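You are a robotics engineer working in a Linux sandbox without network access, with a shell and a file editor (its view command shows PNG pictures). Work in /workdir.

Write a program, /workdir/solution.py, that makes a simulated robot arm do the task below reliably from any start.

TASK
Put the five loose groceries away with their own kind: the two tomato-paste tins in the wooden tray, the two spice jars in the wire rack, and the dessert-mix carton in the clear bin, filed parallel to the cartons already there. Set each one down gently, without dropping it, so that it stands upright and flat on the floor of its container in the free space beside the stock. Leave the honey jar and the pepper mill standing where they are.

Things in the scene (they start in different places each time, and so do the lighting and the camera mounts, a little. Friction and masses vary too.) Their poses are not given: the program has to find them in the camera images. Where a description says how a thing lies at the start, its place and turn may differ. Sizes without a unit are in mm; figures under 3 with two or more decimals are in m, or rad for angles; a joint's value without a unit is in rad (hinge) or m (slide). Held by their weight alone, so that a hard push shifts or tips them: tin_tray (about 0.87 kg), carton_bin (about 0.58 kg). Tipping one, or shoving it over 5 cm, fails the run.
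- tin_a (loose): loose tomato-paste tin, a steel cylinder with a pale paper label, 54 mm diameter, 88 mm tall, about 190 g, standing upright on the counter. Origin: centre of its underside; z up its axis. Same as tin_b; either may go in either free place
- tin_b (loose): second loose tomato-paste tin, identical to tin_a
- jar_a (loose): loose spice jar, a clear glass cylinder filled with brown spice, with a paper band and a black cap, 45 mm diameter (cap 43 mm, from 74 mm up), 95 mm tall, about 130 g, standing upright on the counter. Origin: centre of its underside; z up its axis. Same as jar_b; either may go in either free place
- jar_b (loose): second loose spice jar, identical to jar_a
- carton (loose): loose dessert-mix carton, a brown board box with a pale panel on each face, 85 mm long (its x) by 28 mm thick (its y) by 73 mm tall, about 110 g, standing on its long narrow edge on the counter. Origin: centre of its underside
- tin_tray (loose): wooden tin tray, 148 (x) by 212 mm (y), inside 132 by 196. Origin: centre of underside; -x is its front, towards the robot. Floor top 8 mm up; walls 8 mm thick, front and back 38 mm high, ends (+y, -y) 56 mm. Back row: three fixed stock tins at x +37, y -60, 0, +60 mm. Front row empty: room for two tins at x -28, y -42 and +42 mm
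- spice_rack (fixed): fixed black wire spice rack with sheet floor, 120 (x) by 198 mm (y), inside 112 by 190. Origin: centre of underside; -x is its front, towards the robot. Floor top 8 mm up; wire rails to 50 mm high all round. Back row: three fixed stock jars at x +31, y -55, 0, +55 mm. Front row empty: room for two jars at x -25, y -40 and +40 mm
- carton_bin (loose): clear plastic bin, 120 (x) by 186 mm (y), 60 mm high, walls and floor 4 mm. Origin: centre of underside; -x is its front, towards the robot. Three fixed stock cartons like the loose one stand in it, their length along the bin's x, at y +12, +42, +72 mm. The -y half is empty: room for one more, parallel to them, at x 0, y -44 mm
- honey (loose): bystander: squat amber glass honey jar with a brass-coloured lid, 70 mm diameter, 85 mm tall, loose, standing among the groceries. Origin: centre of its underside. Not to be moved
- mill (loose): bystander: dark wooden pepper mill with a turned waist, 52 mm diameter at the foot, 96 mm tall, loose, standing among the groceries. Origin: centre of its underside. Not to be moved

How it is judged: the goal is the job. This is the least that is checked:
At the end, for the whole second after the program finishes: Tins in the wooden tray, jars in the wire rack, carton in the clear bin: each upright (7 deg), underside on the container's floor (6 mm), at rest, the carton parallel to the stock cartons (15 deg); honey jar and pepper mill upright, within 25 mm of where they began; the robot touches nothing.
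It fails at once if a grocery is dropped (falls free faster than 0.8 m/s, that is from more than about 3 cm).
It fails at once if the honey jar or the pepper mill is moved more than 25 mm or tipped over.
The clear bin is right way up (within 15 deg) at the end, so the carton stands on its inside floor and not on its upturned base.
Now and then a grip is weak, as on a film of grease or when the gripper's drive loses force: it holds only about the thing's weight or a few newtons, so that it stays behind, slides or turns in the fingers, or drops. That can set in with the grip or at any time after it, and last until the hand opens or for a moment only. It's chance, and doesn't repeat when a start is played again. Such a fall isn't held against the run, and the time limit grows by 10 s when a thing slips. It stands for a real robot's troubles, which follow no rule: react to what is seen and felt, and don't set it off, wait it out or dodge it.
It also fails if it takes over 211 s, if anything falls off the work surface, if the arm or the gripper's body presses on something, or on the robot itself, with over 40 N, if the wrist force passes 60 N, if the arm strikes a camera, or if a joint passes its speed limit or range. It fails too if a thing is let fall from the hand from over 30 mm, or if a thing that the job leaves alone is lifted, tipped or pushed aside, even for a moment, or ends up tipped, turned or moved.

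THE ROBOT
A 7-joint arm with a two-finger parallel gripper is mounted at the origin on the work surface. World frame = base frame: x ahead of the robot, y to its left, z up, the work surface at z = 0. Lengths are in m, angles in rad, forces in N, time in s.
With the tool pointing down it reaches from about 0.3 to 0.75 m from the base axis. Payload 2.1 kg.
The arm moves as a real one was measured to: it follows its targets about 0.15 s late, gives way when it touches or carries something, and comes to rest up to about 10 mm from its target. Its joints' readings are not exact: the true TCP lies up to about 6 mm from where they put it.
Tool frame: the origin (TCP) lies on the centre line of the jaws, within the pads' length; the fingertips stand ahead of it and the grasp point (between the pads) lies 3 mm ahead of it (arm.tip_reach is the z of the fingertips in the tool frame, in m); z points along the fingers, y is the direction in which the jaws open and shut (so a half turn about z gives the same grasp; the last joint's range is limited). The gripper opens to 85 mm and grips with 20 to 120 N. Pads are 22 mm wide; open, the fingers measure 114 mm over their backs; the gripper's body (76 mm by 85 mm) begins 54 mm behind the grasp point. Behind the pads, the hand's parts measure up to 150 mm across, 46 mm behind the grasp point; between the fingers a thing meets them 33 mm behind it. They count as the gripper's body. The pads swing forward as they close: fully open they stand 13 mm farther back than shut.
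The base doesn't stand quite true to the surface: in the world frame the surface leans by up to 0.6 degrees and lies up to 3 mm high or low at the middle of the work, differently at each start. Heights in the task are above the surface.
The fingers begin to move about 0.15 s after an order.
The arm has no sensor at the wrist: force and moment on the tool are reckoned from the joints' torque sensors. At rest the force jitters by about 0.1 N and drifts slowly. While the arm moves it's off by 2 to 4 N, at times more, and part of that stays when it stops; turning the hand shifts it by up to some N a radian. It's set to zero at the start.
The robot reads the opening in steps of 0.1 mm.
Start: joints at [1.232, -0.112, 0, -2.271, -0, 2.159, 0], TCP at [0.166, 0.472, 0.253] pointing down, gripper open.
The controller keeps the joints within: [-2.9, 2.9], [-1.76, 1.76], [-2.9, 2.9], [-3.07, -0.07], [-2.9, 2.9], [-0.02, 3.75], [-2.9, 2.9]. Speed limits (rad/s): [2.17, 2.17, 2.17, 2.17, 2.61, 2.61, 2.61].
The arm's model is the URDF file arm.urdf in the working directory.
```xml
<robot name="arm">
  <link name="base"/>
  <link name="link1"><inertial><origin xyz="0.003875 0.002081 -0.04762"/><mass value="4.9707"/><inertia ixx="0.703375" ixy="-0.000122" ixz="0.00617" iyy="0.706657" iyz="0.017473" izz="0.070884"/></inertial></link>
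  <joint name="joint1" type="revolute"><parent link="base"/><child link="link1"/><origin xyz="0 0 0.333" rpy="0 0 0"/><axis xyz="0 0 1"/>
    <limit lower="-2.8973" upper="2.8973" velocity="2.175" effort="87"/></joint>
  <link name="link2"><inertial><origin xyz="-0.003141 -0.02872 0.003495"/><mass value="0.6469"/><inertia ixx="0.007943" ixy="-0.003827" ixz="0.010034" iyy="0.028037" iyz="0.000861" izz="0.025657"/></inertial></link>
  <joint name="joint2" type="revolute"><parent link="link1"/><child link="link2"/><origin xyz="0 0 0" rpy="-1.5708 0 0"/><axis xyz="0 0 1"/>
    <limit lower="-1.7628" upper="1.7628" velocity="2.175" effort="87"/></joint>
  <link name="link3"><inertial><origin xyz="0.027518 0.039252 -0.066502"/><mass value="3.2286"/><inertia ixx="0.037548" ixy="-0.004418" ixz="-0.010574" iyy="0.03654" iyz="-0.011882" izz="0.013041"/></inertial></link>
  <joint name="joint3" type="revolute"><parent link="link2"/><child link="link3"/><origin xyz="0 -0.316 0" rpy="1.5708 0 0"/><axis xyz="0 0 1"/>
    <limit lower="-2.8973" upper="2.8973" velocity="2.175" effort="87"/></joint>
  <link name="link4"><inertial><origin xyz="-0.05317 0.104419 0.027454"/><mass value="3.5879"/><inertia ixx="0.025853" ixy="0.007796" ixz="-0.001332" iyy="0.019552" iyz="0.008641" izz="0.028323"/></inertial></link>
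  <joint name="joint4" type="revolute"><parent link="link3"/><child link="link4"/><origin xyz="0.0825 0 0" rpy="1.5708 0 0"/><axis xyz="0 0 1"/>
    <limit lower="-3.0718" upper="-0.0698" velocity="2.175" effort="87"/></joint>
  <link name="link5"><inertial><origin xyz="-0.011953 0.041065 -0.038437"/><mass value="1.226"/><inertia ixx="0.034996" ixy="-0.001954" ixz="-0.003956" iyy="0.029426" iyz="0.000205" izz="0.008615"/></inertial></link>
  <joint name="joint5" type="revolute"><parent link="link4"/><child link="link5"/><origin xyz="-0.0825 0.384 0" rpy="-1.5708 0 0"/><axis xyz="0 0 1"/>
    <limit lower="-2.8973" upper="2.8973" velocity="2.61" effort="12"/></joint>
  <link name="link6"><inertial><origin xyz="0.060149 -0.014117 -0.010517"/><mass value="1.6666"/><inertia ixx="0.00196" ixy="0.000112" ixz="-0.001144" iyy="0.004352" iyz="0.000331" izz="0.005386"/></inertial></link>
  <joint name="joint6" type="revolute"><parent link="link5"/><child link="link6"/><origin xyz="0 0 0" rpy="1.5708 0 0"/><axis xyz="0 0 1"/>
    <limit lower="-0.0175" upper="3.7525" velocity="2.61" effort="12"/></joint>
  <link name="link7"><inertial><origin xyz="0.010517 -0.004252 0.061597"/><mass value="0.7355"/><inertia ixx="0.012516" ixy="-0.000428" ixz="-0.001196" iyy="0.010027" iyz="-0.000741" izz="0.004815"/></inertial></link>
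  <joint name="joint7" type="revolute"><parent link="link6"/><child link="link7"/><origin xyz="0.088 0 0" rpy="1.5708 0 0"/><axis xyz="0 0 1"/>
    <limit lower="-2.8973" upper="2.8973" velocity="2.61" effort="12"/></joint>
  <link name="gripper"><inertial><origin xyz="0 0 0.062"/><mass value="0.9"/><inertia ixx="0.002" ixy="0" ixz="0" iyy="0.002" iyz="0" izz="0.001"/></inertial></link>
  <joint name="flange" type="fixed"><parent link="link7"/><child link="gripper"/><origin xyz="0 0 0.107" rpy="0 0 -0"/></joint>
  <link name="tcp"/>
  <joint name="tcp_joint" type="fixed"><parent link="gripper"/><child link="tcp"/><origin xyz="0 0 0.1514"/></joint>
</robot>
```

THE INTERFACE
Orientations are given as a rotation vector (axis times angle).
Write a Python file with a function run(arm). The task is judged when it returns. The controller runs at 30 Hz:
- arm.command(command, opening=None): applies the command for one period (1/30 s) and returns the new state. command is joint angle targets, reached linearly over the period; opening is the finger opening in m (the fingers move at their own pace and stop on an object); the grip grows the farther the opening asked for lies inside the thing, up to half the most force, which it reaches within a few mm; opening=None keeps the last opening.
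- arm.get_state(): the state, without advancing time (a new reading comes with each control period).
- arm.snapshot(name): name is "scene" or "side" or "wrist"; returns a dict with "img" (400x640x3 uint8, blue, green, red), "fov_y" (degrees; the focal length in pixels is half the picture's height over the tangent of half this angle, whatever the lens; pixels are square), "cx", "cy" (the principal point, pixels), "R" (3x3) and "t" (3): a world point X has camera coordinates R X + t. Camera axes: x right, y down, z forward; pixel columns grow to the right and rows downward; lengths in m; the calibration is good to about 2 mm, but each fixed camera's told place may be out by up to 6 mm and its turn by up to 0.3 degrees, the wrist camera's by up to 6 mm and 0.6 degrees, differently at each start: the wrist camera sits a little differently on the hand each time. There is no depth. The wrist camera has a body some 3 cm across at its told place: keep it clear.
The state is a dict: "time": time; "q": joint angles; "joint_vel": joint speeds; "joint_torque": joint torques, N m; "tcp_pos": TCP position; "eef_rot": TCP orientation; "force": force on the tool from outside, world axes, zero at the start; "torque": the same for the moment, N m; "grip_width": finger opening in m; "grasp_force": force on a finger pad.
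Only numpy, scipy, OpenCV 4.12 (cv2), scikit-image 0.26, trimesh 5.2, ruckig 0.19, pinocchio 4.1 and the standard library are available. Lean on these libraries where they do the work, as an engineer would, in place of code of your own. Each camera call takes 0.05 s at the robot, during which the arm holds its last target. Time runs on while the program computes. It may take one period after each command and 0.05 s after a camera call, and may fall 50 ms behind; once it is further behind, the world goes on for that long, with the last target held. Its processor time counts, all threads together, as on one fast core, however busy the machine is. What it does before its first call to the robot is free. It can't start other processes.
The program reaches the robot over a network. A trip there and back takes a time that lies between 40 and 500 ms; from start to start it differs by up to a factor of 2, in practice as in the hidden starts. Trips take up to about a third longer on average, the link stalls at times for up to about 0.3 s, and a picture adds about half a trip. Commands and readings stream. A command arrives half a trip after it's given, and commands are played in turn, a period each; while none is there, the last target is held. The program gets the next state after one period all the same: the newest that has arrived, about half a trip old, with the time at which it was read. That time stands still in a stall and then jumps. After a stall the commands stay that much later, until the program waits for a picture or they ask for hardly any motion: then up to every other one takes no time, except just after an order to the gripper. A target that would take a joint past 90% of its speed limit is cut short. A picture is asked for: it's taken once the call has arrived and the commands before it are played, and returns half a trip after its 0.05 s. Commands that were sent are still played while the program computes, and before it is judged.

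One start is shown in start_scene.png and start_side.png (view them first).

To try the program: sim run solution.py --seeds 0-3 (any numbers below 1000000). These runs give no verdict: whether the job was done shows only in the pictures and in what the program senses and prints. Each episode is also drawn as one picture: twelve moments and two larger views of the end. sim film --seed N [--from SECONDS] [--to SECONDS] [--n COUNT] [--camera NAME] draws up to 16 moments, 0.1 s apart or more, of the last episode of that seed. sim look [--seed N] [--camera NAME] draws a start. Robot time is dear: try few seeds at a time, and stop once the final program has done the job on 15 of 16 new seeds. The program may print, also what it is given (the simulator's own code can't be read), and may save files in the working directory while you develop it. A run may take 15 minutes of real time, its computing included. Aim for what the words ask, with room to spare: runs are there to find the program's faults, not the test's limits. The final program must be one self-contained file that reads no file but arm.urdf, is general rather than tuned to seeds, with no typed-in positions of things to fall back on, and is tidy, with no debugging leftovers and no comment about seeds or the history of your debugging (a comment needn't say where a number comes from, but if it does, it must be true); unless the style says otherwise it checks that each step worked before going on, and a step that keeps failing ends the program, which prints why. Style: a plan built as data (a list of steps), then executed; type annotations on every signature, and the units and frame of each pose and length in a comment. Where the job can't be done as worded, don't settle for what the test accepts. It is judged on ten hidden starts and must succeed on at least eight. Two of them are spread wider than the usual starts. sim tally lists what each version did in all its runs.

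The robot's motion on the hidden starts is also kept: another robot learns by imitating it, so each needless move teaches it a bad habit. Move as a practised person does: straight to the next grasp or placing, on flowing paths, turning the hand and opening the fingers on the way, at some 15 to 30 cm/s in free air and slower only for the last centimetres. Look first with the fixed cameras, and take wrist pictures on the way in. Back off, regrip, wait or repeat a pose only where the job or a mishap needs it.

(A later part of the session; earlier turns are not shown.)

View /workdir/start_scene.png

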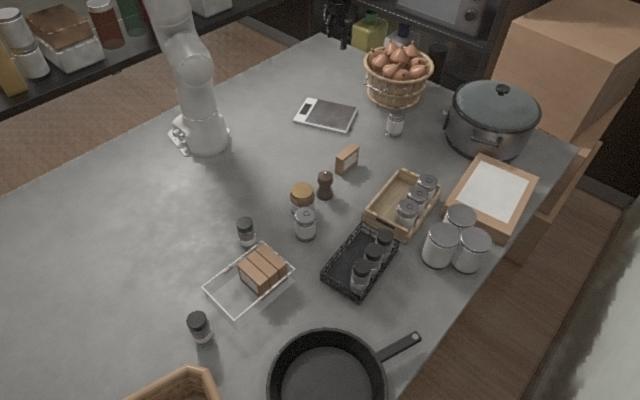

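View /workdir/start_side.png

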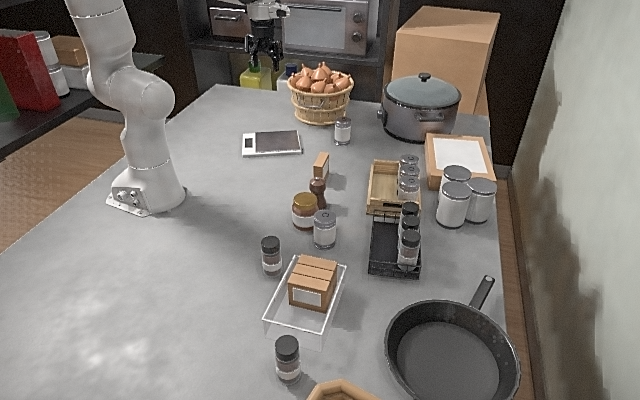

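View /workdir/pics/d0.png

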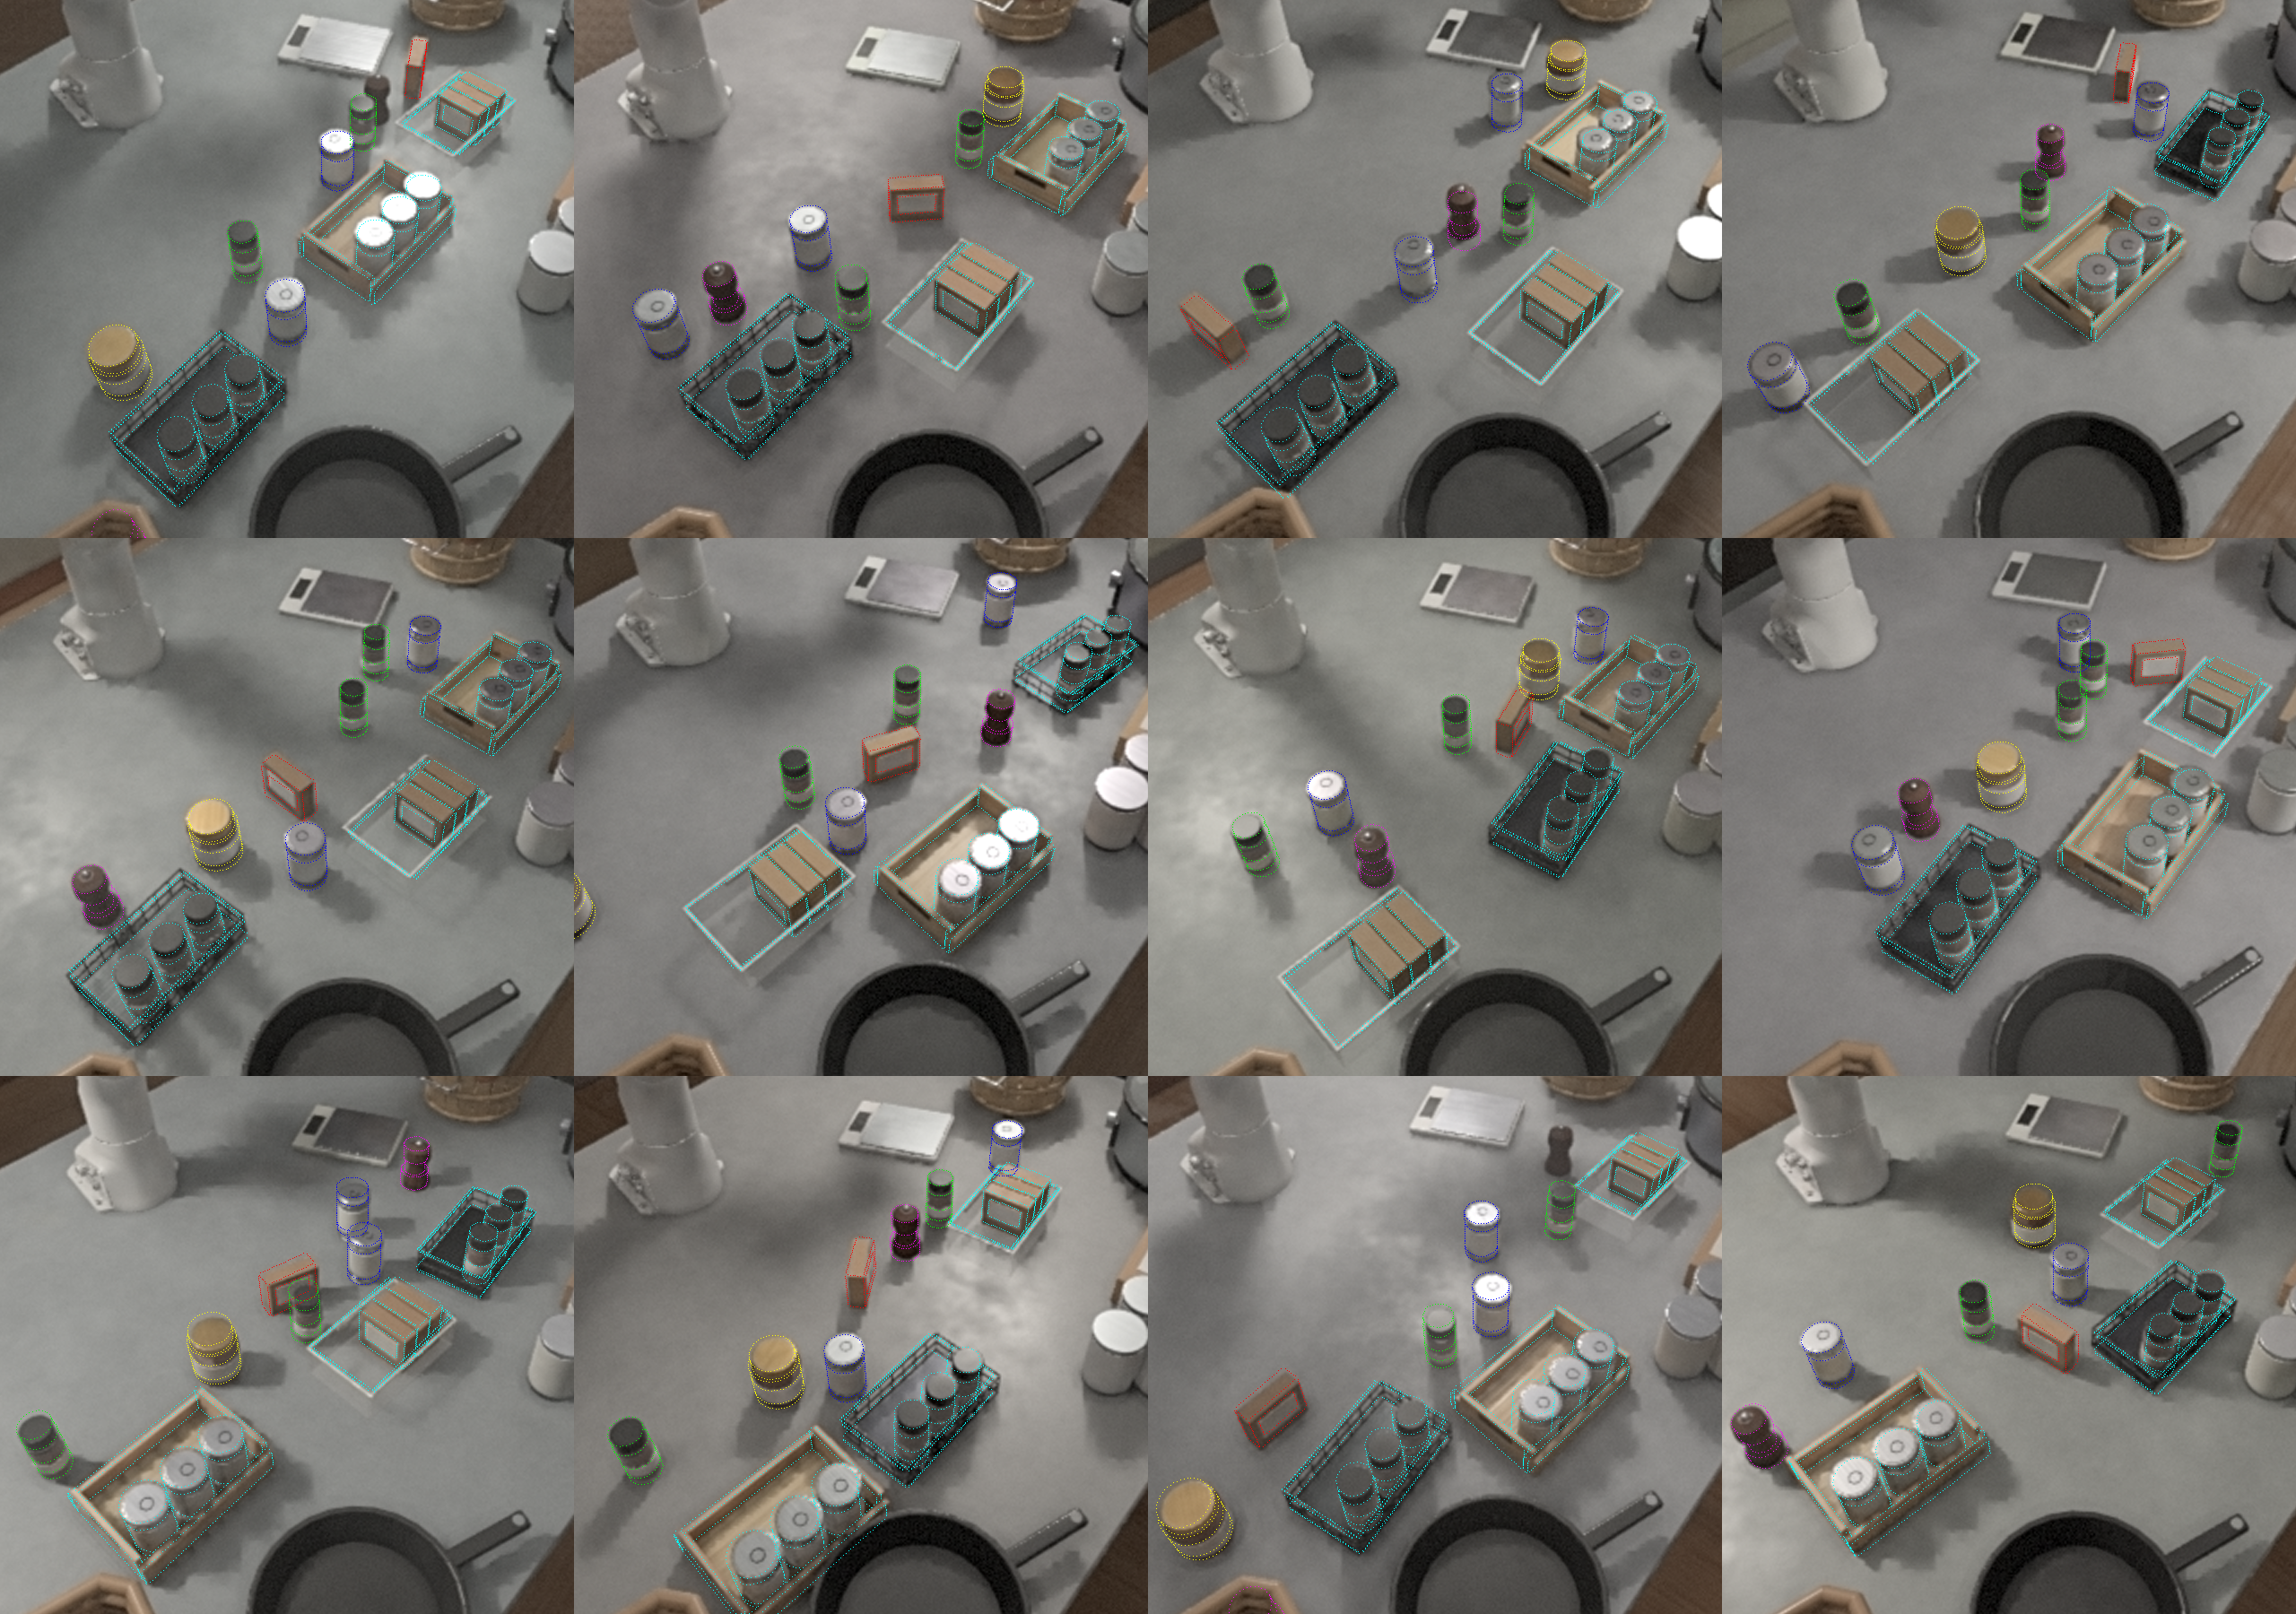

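```bash
cd /workdir; sed -i '/^CONTAINERS=/d' dev/p2.py; python3 - <<'E'
s=open('dev/p1.py').read()
s=s.replace('''    "tin": Shape(stack(TIN)),
}
''','''    "tin": Shape(stack(TIN)),
}
CONTAINERS = ("tray", "rack", "bin")


def fingertip(opening: float) -> float:
    """Tool z (m) of the fingertips at an opening in m; the pads swing back as they open."""
    return float(np.interp(opening, [0, 0.028, 0.054, 0.07, 0.085], [0.022, 0.0212, 0.0178, 0.014, 0.009]))


def pad_parts(opening: float) -> list[Part]:
    """The two pads at an opening in m, tool frame."""
    tip = fingertip(opening)
    return [Part((-0.011, y, tip - 0.0375), (0.011, y + 0.0075, tip), "black")
            for y in (opening / 2, -opening / 2 - 0.0075)]


@lru_cache
def hand_shape(opening_mm: int) -> Shape:
    """Boxes that enclose the fingers and their linkage, tool frame."""
    inner, tip = opening_mm / 2000 - 0.001, fingertip(opening_mm / 1000) + 0.002
    return Shape([*(Part((-0.013, y, -0.05), (0.013, y + 0.017, tip), "black") for y in (inner, -inner - 0.017)),
                  Part((-0.02, -0.075, -0.09), (0.02, 0.075, -0.035), "black")])
''')
open('dev/p1.py','w').write(s)
E
cat >> dev/p2.py <<'E'


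class Kinematics:
    """The arm's model. Joint angles are in rad; poses are the TCP's, in the world frame."""

    def __init__(self) -> None:
        self.model = pin.buildModelFromUrdf("arm.urdf")
        self.data = self.model.createData()

    def pose(self, q: Array) -> Array:
        pin.framesForwardKinematics(self.model, self.data, q)
        return self.data.oMf[self.model.getFrameId("tcp")].homogeneous

    def jacobian(self, q: Array, frame: str = "tcp") -> Array:
        return pin.computeFrameJacobian(self.model, self.data, q, self.model.getFrameId(frame), pin.LOCAL_WORLD_ALIGNED)

    def solve(self, pose: Array, q: Array) -> Array:
        """Joint angles near q that give the pose with the elbow upright (joint 3 at zero)."""
        for _ in range(30):
            now = self.pose(q)
            error = np.r_[pose[:3, 3] - now[:3, 3], pin.log3(pose[:3, :3] @ now[:3, :3].T), -q[2]]
            if np.abs(error).max() < 1e-5:
                break
            rows = np.vstack([self.jacobian(q), np.eye(7)[2]])
            step = rows.T @ np.linalg.solve(rows @ rows.T + 1e-5 * np.eye(7), error)
            q = q + step * min(1.0, 0.4 / np.abs(step).max())
        return q


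class Scene:
    """Kalman filter over the things' places and the errors of cameras, joint readings and counter."""
    CAMERA = {"scene": slice(0, 6), "side": slice(6, 12), "wrist": slice(12, 18)}  # twists (m, rad), camera axes
    JOINTS = slice(18, 25)   # rad, true angle less reading
    COUNTER = slice(25, 28)  # its height (m) at x = 0.5 m, y = 0, and its slopes along x and y

    def __init__(self, kinematics: Kinematics, things: Sequence[Thing]) -> None:
        self.kinematics, self.things = kinematics, things
        spread = np.repeat([0.003, 0.003, 0.003, 0.003, 0.003, 0.005, 0.002, 0.002, 0.005, 1.0],
                           [3, 3, 3, 3, 3, 3, 7, 1, 2, 3 * len(things)])
        self.mean, self.covariance = np.zeros(len(spread)), np.diag(spread ** 2)

    def _rows(self, thing: Thing) -> slice:
        first = self.COUNTER.stop + 3 * self.things.index(thing)
        return slice(first, first + 3)

    def place(self, thing: Thing) -> Array:
        """A thing's x, y (m) and yaw (rad), world."""
        return self.mean[self._rows(thing)].copy()

    def put(self, thing: Thing, place: Array, spread: Sequence[float]) -> None:
        """Start a thing afresh at x, y (m) and yaw (rad), world, with the given uncertainty."""
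        rows = self._rows(thing)
        self.mean[rows] = place
        self.covariance[rows] = self.covariance[:, rows] = 0
        self.covariance[rows, rows] = np.diag(np.square(spread))

    def level(self, x: float, y: float) -> float:
        """World z (m) of the counter at world x, y (m)."""
        return float(self.mean[self.COUNTER] @ [1, x - 0.5, y])

    def pose(self, thing: Thing) -> Array:
        x, y, yaw = self.place(thing)
        return planar(x, y, self.level(x, y) + thing.floor, yaw) @ thing.posture

    def _distortion(self, view: View, q: Array, pivot: Array) -> Array:
        """Matrix from the state to the twist about a pivot by which a view misplaces things."""
        matrix = np.zeros((6, len(self.mean)))
        matrix[:, self.CAMERA[view.name]] = -lever(pivot - view.eye) @ np.kron(np.eye(2), view.axes)
        if view.name == "wrist":
            matrix[:, self.JOINTS] = -lever(pivot - self.kinematics.pose(q)[:3, 3]) @ self.kinematics.jacobian(q)
        return matrix

    def apparent(self, view: View, q: Array, shape: Shape, pose: Array) -> tuple[Shape, Array]:
        """A shape with the pose at which it appears in a view taken at joint readings q."""
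        pivot = apply(pose, shape.centre)
        return shape, twisted(pose, self._distortion(view, q, pivot) @ self.mean, pivot)

    def hand(self, q: Array) -> Array:
        """True pose of the TCP at joint readings q."""
        return self.kinematics.pose(q + self.mean[self.JOINTS])

    def _update(self, view: View, pivot: Array, matrix: Array, fit: Fit, rough: float = 1.0) -> bool:
        """Take in a fit unless it is implausible; rough scales the error allowed for the model."""
        sight = pivot - view.eye
        noise = 4 * fit.covariance + rough ** 2 * np.diag([0.0005 ** 2] * 3 + [0.05 ** 2] * 2 + [0.005 ** 2])
        noise[:3, :3] += rough ** 2 * (0.015 ** 2 * np.outer(sight, sight) + 0.0007 ** 2 * (sight @ sight) * np.eye(3))
        trust = np.linalg.inv(matrix @ self.covariance @ matrix.T + noise)
        fit_debug(view,fit,fit.twist @ trust @ fit.twist)
        if fit.support < 0.3 or fit.twist @ trust @ fit.twist > 25:
            return False
        gain = self.covariance @ matrix.T @ trust
        self.mean += gain @ fit.twist
        self.covariance -= gain @ matrix @ self.covariance
        self.covariance = (self.covariance + self.covariance.T) / 2
        return True

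    def measure(self, view: View, q: Array, thing: Thing, screens: Sequence[tuple[Shape, Array]]) -> bool:
        """Look for a thing where it is expected and learn from it; says whether it was there."""
        shape, pose = self.apparent(view, q, thing.shape, self.pose(thing))
        pivot = apply(pose, shape.centre)
        if not view.contains(view.project(pivot)):
            return False
        matrix = self._distortion(view, q, pivot)
        matrix[[0, 1, 5], self._rows(thing)] = np.eye(3)
        matrix[2:5, self.COUNTER] = [[1, pivot[0] - 0.5, pivot[1]], [0, 0, 1], [0, -1, 0]]
        if shape.round.all() and thing.upright:
            matrix[5] = 0
        doubt = np.sqrt(np.diag(matrix @ self.covariance @ matrix.T))
        pixel = np.linalg.norm(pivot - view.eye) / view.focal  # m
        shifts = lattice(np.clip(3 * doubt[:3].max(), 0.005, 0.02), 0.8 * pixel, view.axes.T[:2])
        fit = fit_outline(view, shape, pose, screens, shifts, np.array([0.01, 0.01, 0.01, 0.01, 0.01, 0.1]))
        return fit is not None and self._update(view, pivot, matrix, fit, 3.0 if thing.kind in BYSTANDERS else 1.0)

    def observe(self, view: View, q: Array, things: Sequence[Thing],
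                screens: Sequence[tuple[Shape, Array]] = ()) -> list[Thing]:
        """Measure things in turn, allowing for each other and for screens; returns those seen."""
        fixed = [self.apparent(view, q, *screen) for screen in screens]
        others = {thing: self.apparent(view, q, thing.shape, self.pose(thing)) for thing in things}
        return [thing for thing in things
                if self.measure(view, q, thing, fixed + [others[o] for o in things if o is not thing])]

    def measure_pads(self, view: View, q: Array, opening: float) -> bool:
        """Learn how the wrist camera sits on the hand from where it sees the pads."""
        shape, pose = self.apparent(view, q, Shape(pad_parts(opening)), self.hand(q))
        pivot = apply(pose, shape.centre)
        matrix = self._distortion(view, q, pivot)
        matrix[:, self.JOINTS] = 0
        fit = fit_outline(view, shape, pose, [], lattice(0.008, 0.001, view.axes.T), np.repeat([0.005, 0.01], 3))
        return fit is not None and self._update(view, pivot, matrix, fit)
BYSTANDERS=("honey","mill")
DBG=[]
def fit_debug(*a): DBG.append(a)
E
python3 - <<'E'
s=open('dev/p1.py').read()
s=s.replace('''        focal = self.height''','''        self.focal = self.height''').replace('[[focal, 0, shot["cx"]], [0, focal,','[[self.focal, 0, shot["cx"]], [0, self.focal,')
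s=s.replace('''        self.matrix = lens @ np.array(shot["R"])
        self.eye = -np.array(shot["R"]).T @''','''        self.axes = np.array(shot["R"]).T  # the camera's, as columns in the world frame
        self.matrix = lens @ self.axes.T
        self.eye = -self.axes @''')
open('dev/p1.py','w').write(s)
s=open('dev/p2.py').read()
s=s.replace('''        return SHAPES[self.kind]
''','''        return SHAPES[self.kind]

    @property
    def upright(self) -> bool:
        return bool(self.posture[2, 2] > 0.9)
''')
open('dev/p2.py','w').write(s)
E
cat > dev/cal.py <<'E'
import sys;sys.path.insert(0,'dev')
from det import *
np.set_printoptions(precision=2,suppress=True,linewidth=170)
K=Kinematics();DET=pickle.load(open('data/det.pkl','rb'))
def campose(v): T=np.eye(4);T[:3,:3]=v.axes;T[:3,3]=v.eye;return T
def setup(s,shots,q):
    th=[Thing(k) for k,_ in DET[s]];S=Scene(K,th)
    for t,(k,p) in zip(th,DET[s]): S.put(t,[p[0,3],p[1,3],np.arctan2(p[1,0],p[0,0])],[.01,.01,.15])
    V=[View(n,x) for n,x in zip(('scene','side'),shots)]
    for v in V:S.observe(v,q,th)
    return S,th,V
def runv(s,pads=False,show=None):
    d=pickle.load(open(f'data/v{s}.pkl','rb'));q=d['sts'][0]['q'];S,th,V=setup(s,d['pics'],q)
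    v=View('wrist',d['pics'][2]);X=np.linalg.inv(campose(v))@K.pose(q);W=[]
    if pads:S.measure_pads(v,q,.085)
    for p,st in zip(d['pics'][3:],d['sts'][3:]):
        v=View('wrist',p);q=K.solve(campose(v)@X,st['q']);w=st['grip_width']
        S.observe(v,q,th,[(hand_shape(round(w*1e3)),S.hand(q))]);W.append((v,q,w))
    return S,th,V,W
if __name__=='__main__':
  for cam in('wrist','scene','side'):
    best=None
    for k in(-.12,-.09,-.06,-.04,-.02,0,.03):
        LENS[cam]=k;DBG.clear()
        for s in(3,4,5,6):runv(s)
        c=np.mean([min(x[2],25) for x in DBG])
        print(cam,k,'%.2f'%c,'%.3f'%np.mean([x[1].support for x in DBG if x[0].name==cam]),sum(x[2]>25 for x in DBG),len(DBG))
        if best is None or c<best[0]:best=c,k
    LENS[cam]=best[1]
E
OMP_NUM_THREADS=1 python3 dev/cal.py
```

```text
wrist -0.12 5.88 0.628 12 203
wrist -0.09 6.03 0.639 9 206
wrist -0.06 6.03 0.706 14 206
wrist -0.04 5.18 0.738 7 205
wrist -0.02 4.41 0.765 4 206
wrist 0 3.17 0.811 1 204
wrist 0.03 3.57 0.776 0 209
scene -0.12 4.01 0.772 1 204
scene -0.09 4.11 0.772 6 207
scene -0.06 3.03 0.780 1 205
scene -0.04 3.11 0.781 0 205
scene -0.02 3.08 0.783 0 206
scene 0 3.17 0.789 1 204
scene 0.03 3.13 0.782 0 205
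side -0.12 3.42 0.822 1 205
side -0.09 3.27 0.825 1 205
side -0.06 3.24 0.828 1 205
side -0.04 3.09 0.825 1 204
side -0.02 3.22 0.828 2 206
side 0 3.03 0.833 1 205
side 0.03 3.12 0.824 0 205
```

```bash
cd /workdir; cat > dev/cal2.py <<'E'
import sys;sys.path.insert(0,'dev')
from cal import *
prof={};ims=[];pan=[]
for s in (3,4,5,6):
    S,th,V,W=runv(s);print(s,'wrist',S.mean[12:18]*1e3,np.sqrt(np.diag(S.covariance))[12:18]*1e3,'j',S.mean[18:28]*1e3)
    d=pickle.load(open(f'data/v{s}.pkl','rb'));q=d['sts'][0]['q'];v=View('wrist',d['pics'][2]);DBG.clear()
    import copy
    for v_,q_,w in [(v,q,.085)]+W:
        S2=copy.copy(S);S2.mean=S.mean.copy();S2.covariance=S.covariance.copy();S2.measure_pads(v_,q_,w)
        f=DBG[-1][1];print('   pads',w,K.pose(q_)[:3,:3].T@f.twist[:3]*1e3,'%.2f'%f.support)
    for v,q,w in W+[(x,q,0) for x in V]:
        for t in th:
            sh,p=S.apparent(v,q,t.shape,S.pose(t));e=unapply(p,v.eye);u=v.project(apply(p,sh.corners))
            if not v.contains(u).all() or (v.name=='wrist' and u[:,1].max()>270):continue
            z=np.arange(0,.097,.002)
            if t.kind in('tin','jar','honey') and np.hypot(*e[:2])>.5*e[2]:
                P=np.r_[e[:2]/np.hypot(*e[:2])*sh.half[0,0],0]+z[:,None]*UP
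                prof.setdefault(t.kind,[]).append(cv2.remap(v.image,v.project(apply(p,P))[None].astype('f'),None,1)[0,:,0])
            if t.kind=='carton' and abs(e[1])>.4*e[2]:
                prof.setdefault('cz',[]).append(cv2.remap(v.image,v.project(apply(p,np.c_[0*z,0*z+.014*np.sign(e[1]),z]))[None].astype('f'),None,1)[0,:,0])
                prof.setdefault('cx',[]).append(cv2.remap(v.image,v.project(apply(p,np.c_[z-.048,0*z+.014*np.sign(e[1]),0*z+.04]))[None].astype('f'),None,1)[0,:,0])
    if s<5:
      for v,q,w in W[1:6:2]: ims.append(draw(v,[(t.kind,S.apparent(v,q,t.shape,S.pose(t))[1]) for t in th])[:600,150:1150])
for k,p in prof.items(): print(k,len(p),' '.join(f'{2*i}:{x:.0f}' for i,x in enumerate(np.mean(p,0))))
cv2.imwrite('pics/z.png',np.hstack([np.vstack(ims[:3]),np.vstack(ims[3:])]))
F={};pads=[]
for s in range(24):
    d=pickle.load(open(f'data/s{s}.pkl','rb'));q=d['state']['q'];S,th,V=setup(s,[d['scene'],d['side']],q)
    S.measure_pads(View('wrist',d['wrist']),q,.085);f=DBG[-1][1];pads.append(np.r_[K.pose(q)[:3,:3].T@f.twist[:3]*1e3,f.support])
    for v in V:
        x,y=np.mgrid[.15:.7:.004,-.5:.5:.004].reshape(2,-1);px=v.project(np.c_[x,y,0*x]);c,r=px[v.contains(px)].astype(int).T
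        b,g,rr=cv2.split(v.log);f=[a-np.median(a[r,c]) for a in((b+g+rr)/3,rr-g,g-b)]
        co=np.clip(f[0][::4,::4]*100+128,0,255).astype('u1');f[0]-=np.clip(cv2.resize(cv2.medianBlur(co,25),(640,400))/100-1.28,-.3,.4);f=np.stack(f,-1)
        for t in th:
            if s==12 or (t.kind=='mill' and s in(0,10,14,22)):continue
            px,_,col=v.surface(*S.apparent(v,q,t.shape,S.pose(t)),300);ok=v.contains(px);c,r=np.rint(px[ok]).astype(int).T
            for m in set(col):F.setdefault((list(COLOURS)[m],t.kind),[]).append(f[r,c][col[ok]==m])
for k in sorted(F): a=np.vstack(F[k]);lo,m,hi=np.percentile(a,[16,50,84],axis=0);print(k,m,(lo+hi)/2,(hi-lo)/2)
print(np.array(pads).T,np.mean(pads,0),np.std(pads,0))
E
OMP_NUM_THREADS=1 python3 dev/cal2.py
```

View /workdir/pics/z.png

```text
3 wrist [ 1.37  0.74  1.55  4.18 -3.78 17.34] [0.66 1.   1.54 2.53 1.86 2.58] j [ 2.83  1.6   1.43 -3.33  6.98 -3.51  2.89 -0.75  4.4   0.01]
   pads 0.085 [-1.23 -0.24 -3.22] 0.70
   pads 0.08503000000000001 [ 0.2   0.05 -0.74] 0.74
   pads 0.08503000000000001 [ 0.15 -0.07 -2.4 ] 0.75
   pads 0.08503000000000001 [-2.88 -1.15 -2.13] 0.79
   pads 0.05401 [ 0.6  -0.05 -0.23] 0.77
   pads 0.08503000000000001 [-1.48 -0.16 -3.72] 0.86
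   pads 0.028050000000000002 [ 1.57  0.   -0.24] 0.76
   pads 0.08503000000000001 [-1.03  0.17 -1.94] 0.82
4 wrist [-0.67  1.6  -0.63  3.76  1.79 23.94] [0.68 1.04 1.54 2.72 1.72 2.57] j [ 2.4   1.2   1.78 -2.61  8.05 -1.78  3.54  0.34 -5.63 -1.5 ]
   pads 0.085 [-0.45  2.06  2.67] 0.62
   pads 0.08503000000000001 [-0.49  1.22  0.63] 0.63
   pads 0.08503000000000001 [-1.21  1.79  1.21] 0.64
   pads 0.08503000000000001 [-1.65  1.33  3.73] 0.71
   pads 0.05401 [-0.55  0.9   4.48] 0.69
   pads 0.08503000000000001 [-1.59  1.67  0.75] 0.69
   pads 0.028050000000000002 [1.61 1.93 5.25] 0.67
   pads 0.08503000000000001 [-0.55  1.85  1.47] 0.64
5 wrist [-2.13  4.63 -0.84 -0.72  0.62 16.03] [0.64 1.02 1.53 2.9  1.67 2.57] j [ 1.91  0.97  1.15 -2.14  6.8  -0.92  2.37 -0.81 -2.18  9.21]
   pads 0.085 [-1.16  2.09 -3.36] 0.70
   pads 0.08503000000000001 [0.24 1.9  1.7 ] 0.69
   pads 0.08503000000000001 [-2.34  0.97 -0.15] 0.70
   pads 0.08503000000000001 [-0.21  2.19 -0.43] 0.63
   pads 0.05401 [1.09 1.92 2.35] 0.83
   pads 0.08503000000000001 [-0.03  2.03 -1.29] 0.75
   pads 0.028050000000000002 [1.61 1.92 3.45] 0.77
   pads 0.08503000000000001 [-2.64  0.79 -1.63] 0.73
6 wrist [-1.61 -0.81  4.56  5.93 -1.36 21.25] [0.68 1.08 1.56 2.85 1.82 2.6 ] j [ 3.22  0.76  3.16 -2.99  7.09 -0.74  3.25  2.04 -8.73  1.04]
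   pads 0.085 [-2.03  0.82 -1.79] 0.70
   pads 0.08503000000000001 [-1.59  1.11  0.91] 0.68
   pads 0.08503000000000001 [-0.33  0.62  0.03] 0.70
   pads 0.08503000000000001 [-0.66  0.88 -1.18] 0.64
   pads 0.05401 [0.   1.13 1.45] 0.73
   pads 0.08503000000000001 [0.22 1.06 1.57] 0.60
   pads 0.028050000000000002 [1.86 1.19 1.98] 0.73
   pads 0.08503000000000001 [-0.4   0.76 -0.59] 0.68
honey 9 0:74 2:67 4:61 6:51 8:48 10:47 12:59 14:81 16:99 18:108 20:110 22:111 24:111 26:111 28:112 30:113 32:113 34:113 36:114 38:114 40:113 42:111 44:114 46:126 48:125 50:104 52:80 54:66 56:60 58:58 60:57 62:58 64:58 66:58 68:56 70:56 72:57 74:59 76:61 78:59 80:57 82:53 84:53 86:62 88:73 90:80 92:99 94:102 96:97
jar 19 0:88 2:87 4:81 6:75 8:70 10:67 12:67 14:67 16:68 18:74 20:89 22:108 24:117 26:119 28:118 30:118 32:118 34:119 36:124 38:135 40:132 42:111 44:85 46:71 48:68 50:69 52:71 54:72 56:71 58:72 60:73 62:75 64:74 66:72 68:74 70:74 72:80 74:80 76:66 78:51 80:41 82:40 84:40 86:40 88:40 90:40 92:47 94:65 96:84
tin 17 0:82 2:78 4:75 6:75 8:78 10:80 12:81 14:89 16:101 18:110 20:114 22:115 24:116 26:116 28:116 30:113 32:111 34:111 36:112 38:112 40:112 42:111 44:111 46:111 48:111 50:111 52:111 54:112 56:111 58:112 60:112 62:115 64:123 66:129 68:114 70:98 72:92 74:95 76:97 78:93 80:92 82:94 84:111 86:143 88:163 90:163 92:157 94:150 96:145
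cz 5 0:87 2:72 4:67 6:68 8:70 10:71 12:73 14:76 16:80 18:88 20:102 22:122 24:133 26:135 28:135 30:135 32:137 34:136 36:136 38:135 40:134 42:134 44:135 46:134 48:134 50:134 52:134 54:135 56:138 58:132 60:128 62:89 64:72 66:68 68:72 70:79 72:99 74:118 76:128 78:129 80:127 82:125 84:123 86:123 88:123 90:124 92:125 94:126 96:128
cx 5 0:110 2:109 4:109 6:95 8:82 10:80 12:81 14:89 16:110 18:148 20:141 22:138 24:138 26:137 28:137 30:137 32:136 34:136 36:136 38:137 40:137 42:137 44:137 46:135 48:134 50:134 52:134 54:134 56:134 58:133 60:133 62:133 64:134 66:135 68:135 70:136 72:135 74:135 76:129 78:114 80:84 82:78 84:78 86:80 88:89 90:98 92:109 94:112 96:112
('amber', 'honey') [-0.4   0.11  0.08] [-0.4   0.12  0.09] [0.32 0.06 0.06]
('black', 'jar') [-0.58  0.01  0.01] [-0.48  0.01  0.01] [0.39 0.01 0.01]
('black', 'rack') [-0.51  0.01  0.  ] [-0.51  0.01 -0.01] [0.4  0.02 0.03]
('board', 'bin') [-0.02  0.16  0.16] [-0.17  0.15  0.16] [0.28 0.04 0.06]
('board', 'carton') [-0.16  0.14  0.14] [-0.25  0.13  0.15] [0.32 0.05 0.06]
('brass', 'honey') [-0.14  0.16  0.28] [-0.09  0.15  0.29] [0.25 0.05 0.11]
('paper', 'bin') [0.12 0.02 0.02] [0.07 0.03 0.03] [0.21 0.03 0.03]
('paper', 'carton') [-0.11  0.04  0.04] [-0.04  0.04  0.05] [0.24 0.03 0.02]
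('paper', 'honey') [-0.07  0.03  0.03] [-0.02  0.04  0.03] [0.24 0.02 0.02]
('paper', 'jar') [-0.07  0.03  0.02] [-0.03  0.03  0.02] [0.23 0.02 0.02]
('paper', 'rack') [-0.17  0.02  0.02] [-0.15  0.03  0.02] [0.27 0.02 0.02]
('paper', 'tin') [-0.08  0.02  0.02] [-0.02  0.02  0.02] [0.22 0.02 0.02]
('paper', 'tray') [-0.11  0.06  0.06] [-0.09  0.06  0.07] [0.25 0.04 0.05]
('pine', 'tray') [-0.08  0.13  0.17] [-0.12  0.13  0.17] [0.3  0.04 0.06]
('spice', 'jar') [-0.4   0.05  0.03] [-0.4   0.06  0.03] [0.23 0.04 0.02]
('spice', 'rack') [-0.32  0.03  0.02] [-0.33  0.04  0.02] [0.23 0.03 0.02]
('steel', 'tin') [-0.05  0.   -0.01] [-0.02  0.01 -0.01] [0.33 0.02 0.02]
('steel', 'tray') [ 0.06  0.01 -0.  ] [0.06 0.02 0.  ] [0.3  0.03 0.03]
('walnut', 'mill') [-0.68  0.17  0.08] [-0.66  0.17  0.08] [0.38 0.1  0.05]
[[ 1.66  3.06  2.7  -1.69 -1.63 -4.98 -1.27 -0.42  0.5  -0.13  4.24  4.64 -2.43 -1.43  2.47 -1.88  1.72 -5.27  1.42  0.06 -1.4  -2.24  2.87  0.7 ]
 [-2.04  4.05 -0.72 -0.25 -0.1  -1.1  -2.05  2.15  1.89 -1.87  3.74 -1.97  0.05 -2.93 -1.82  5.08  0.93  0.95 -0.95  3.08 -0.32  0.9  -0.79  0.09]
 [-5.23 -3.43 -1.96 -4.83  2.16  0.16 -6.83 -1.01 -1.83 -5.14  0.06  0.65 -5.64 -5.14 -2.48 -4.71 -4.26 -6.16 -6.28 -2.31 -3.65 -2.81 -0.63 -5.27]
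 [ 0.82  0.69  0.86  0.85  0.68  0.7   0.79  0.6   0.67  0.69  0.64  0.69  0.74  0.82  0.68  0.77  0.7   0.74  0.77  0.76  0.73  0.69  0.67  0.64]] [ 0.05  0.25 -3.19  0.72] [2.56 2.1  2.43 0.07]
```

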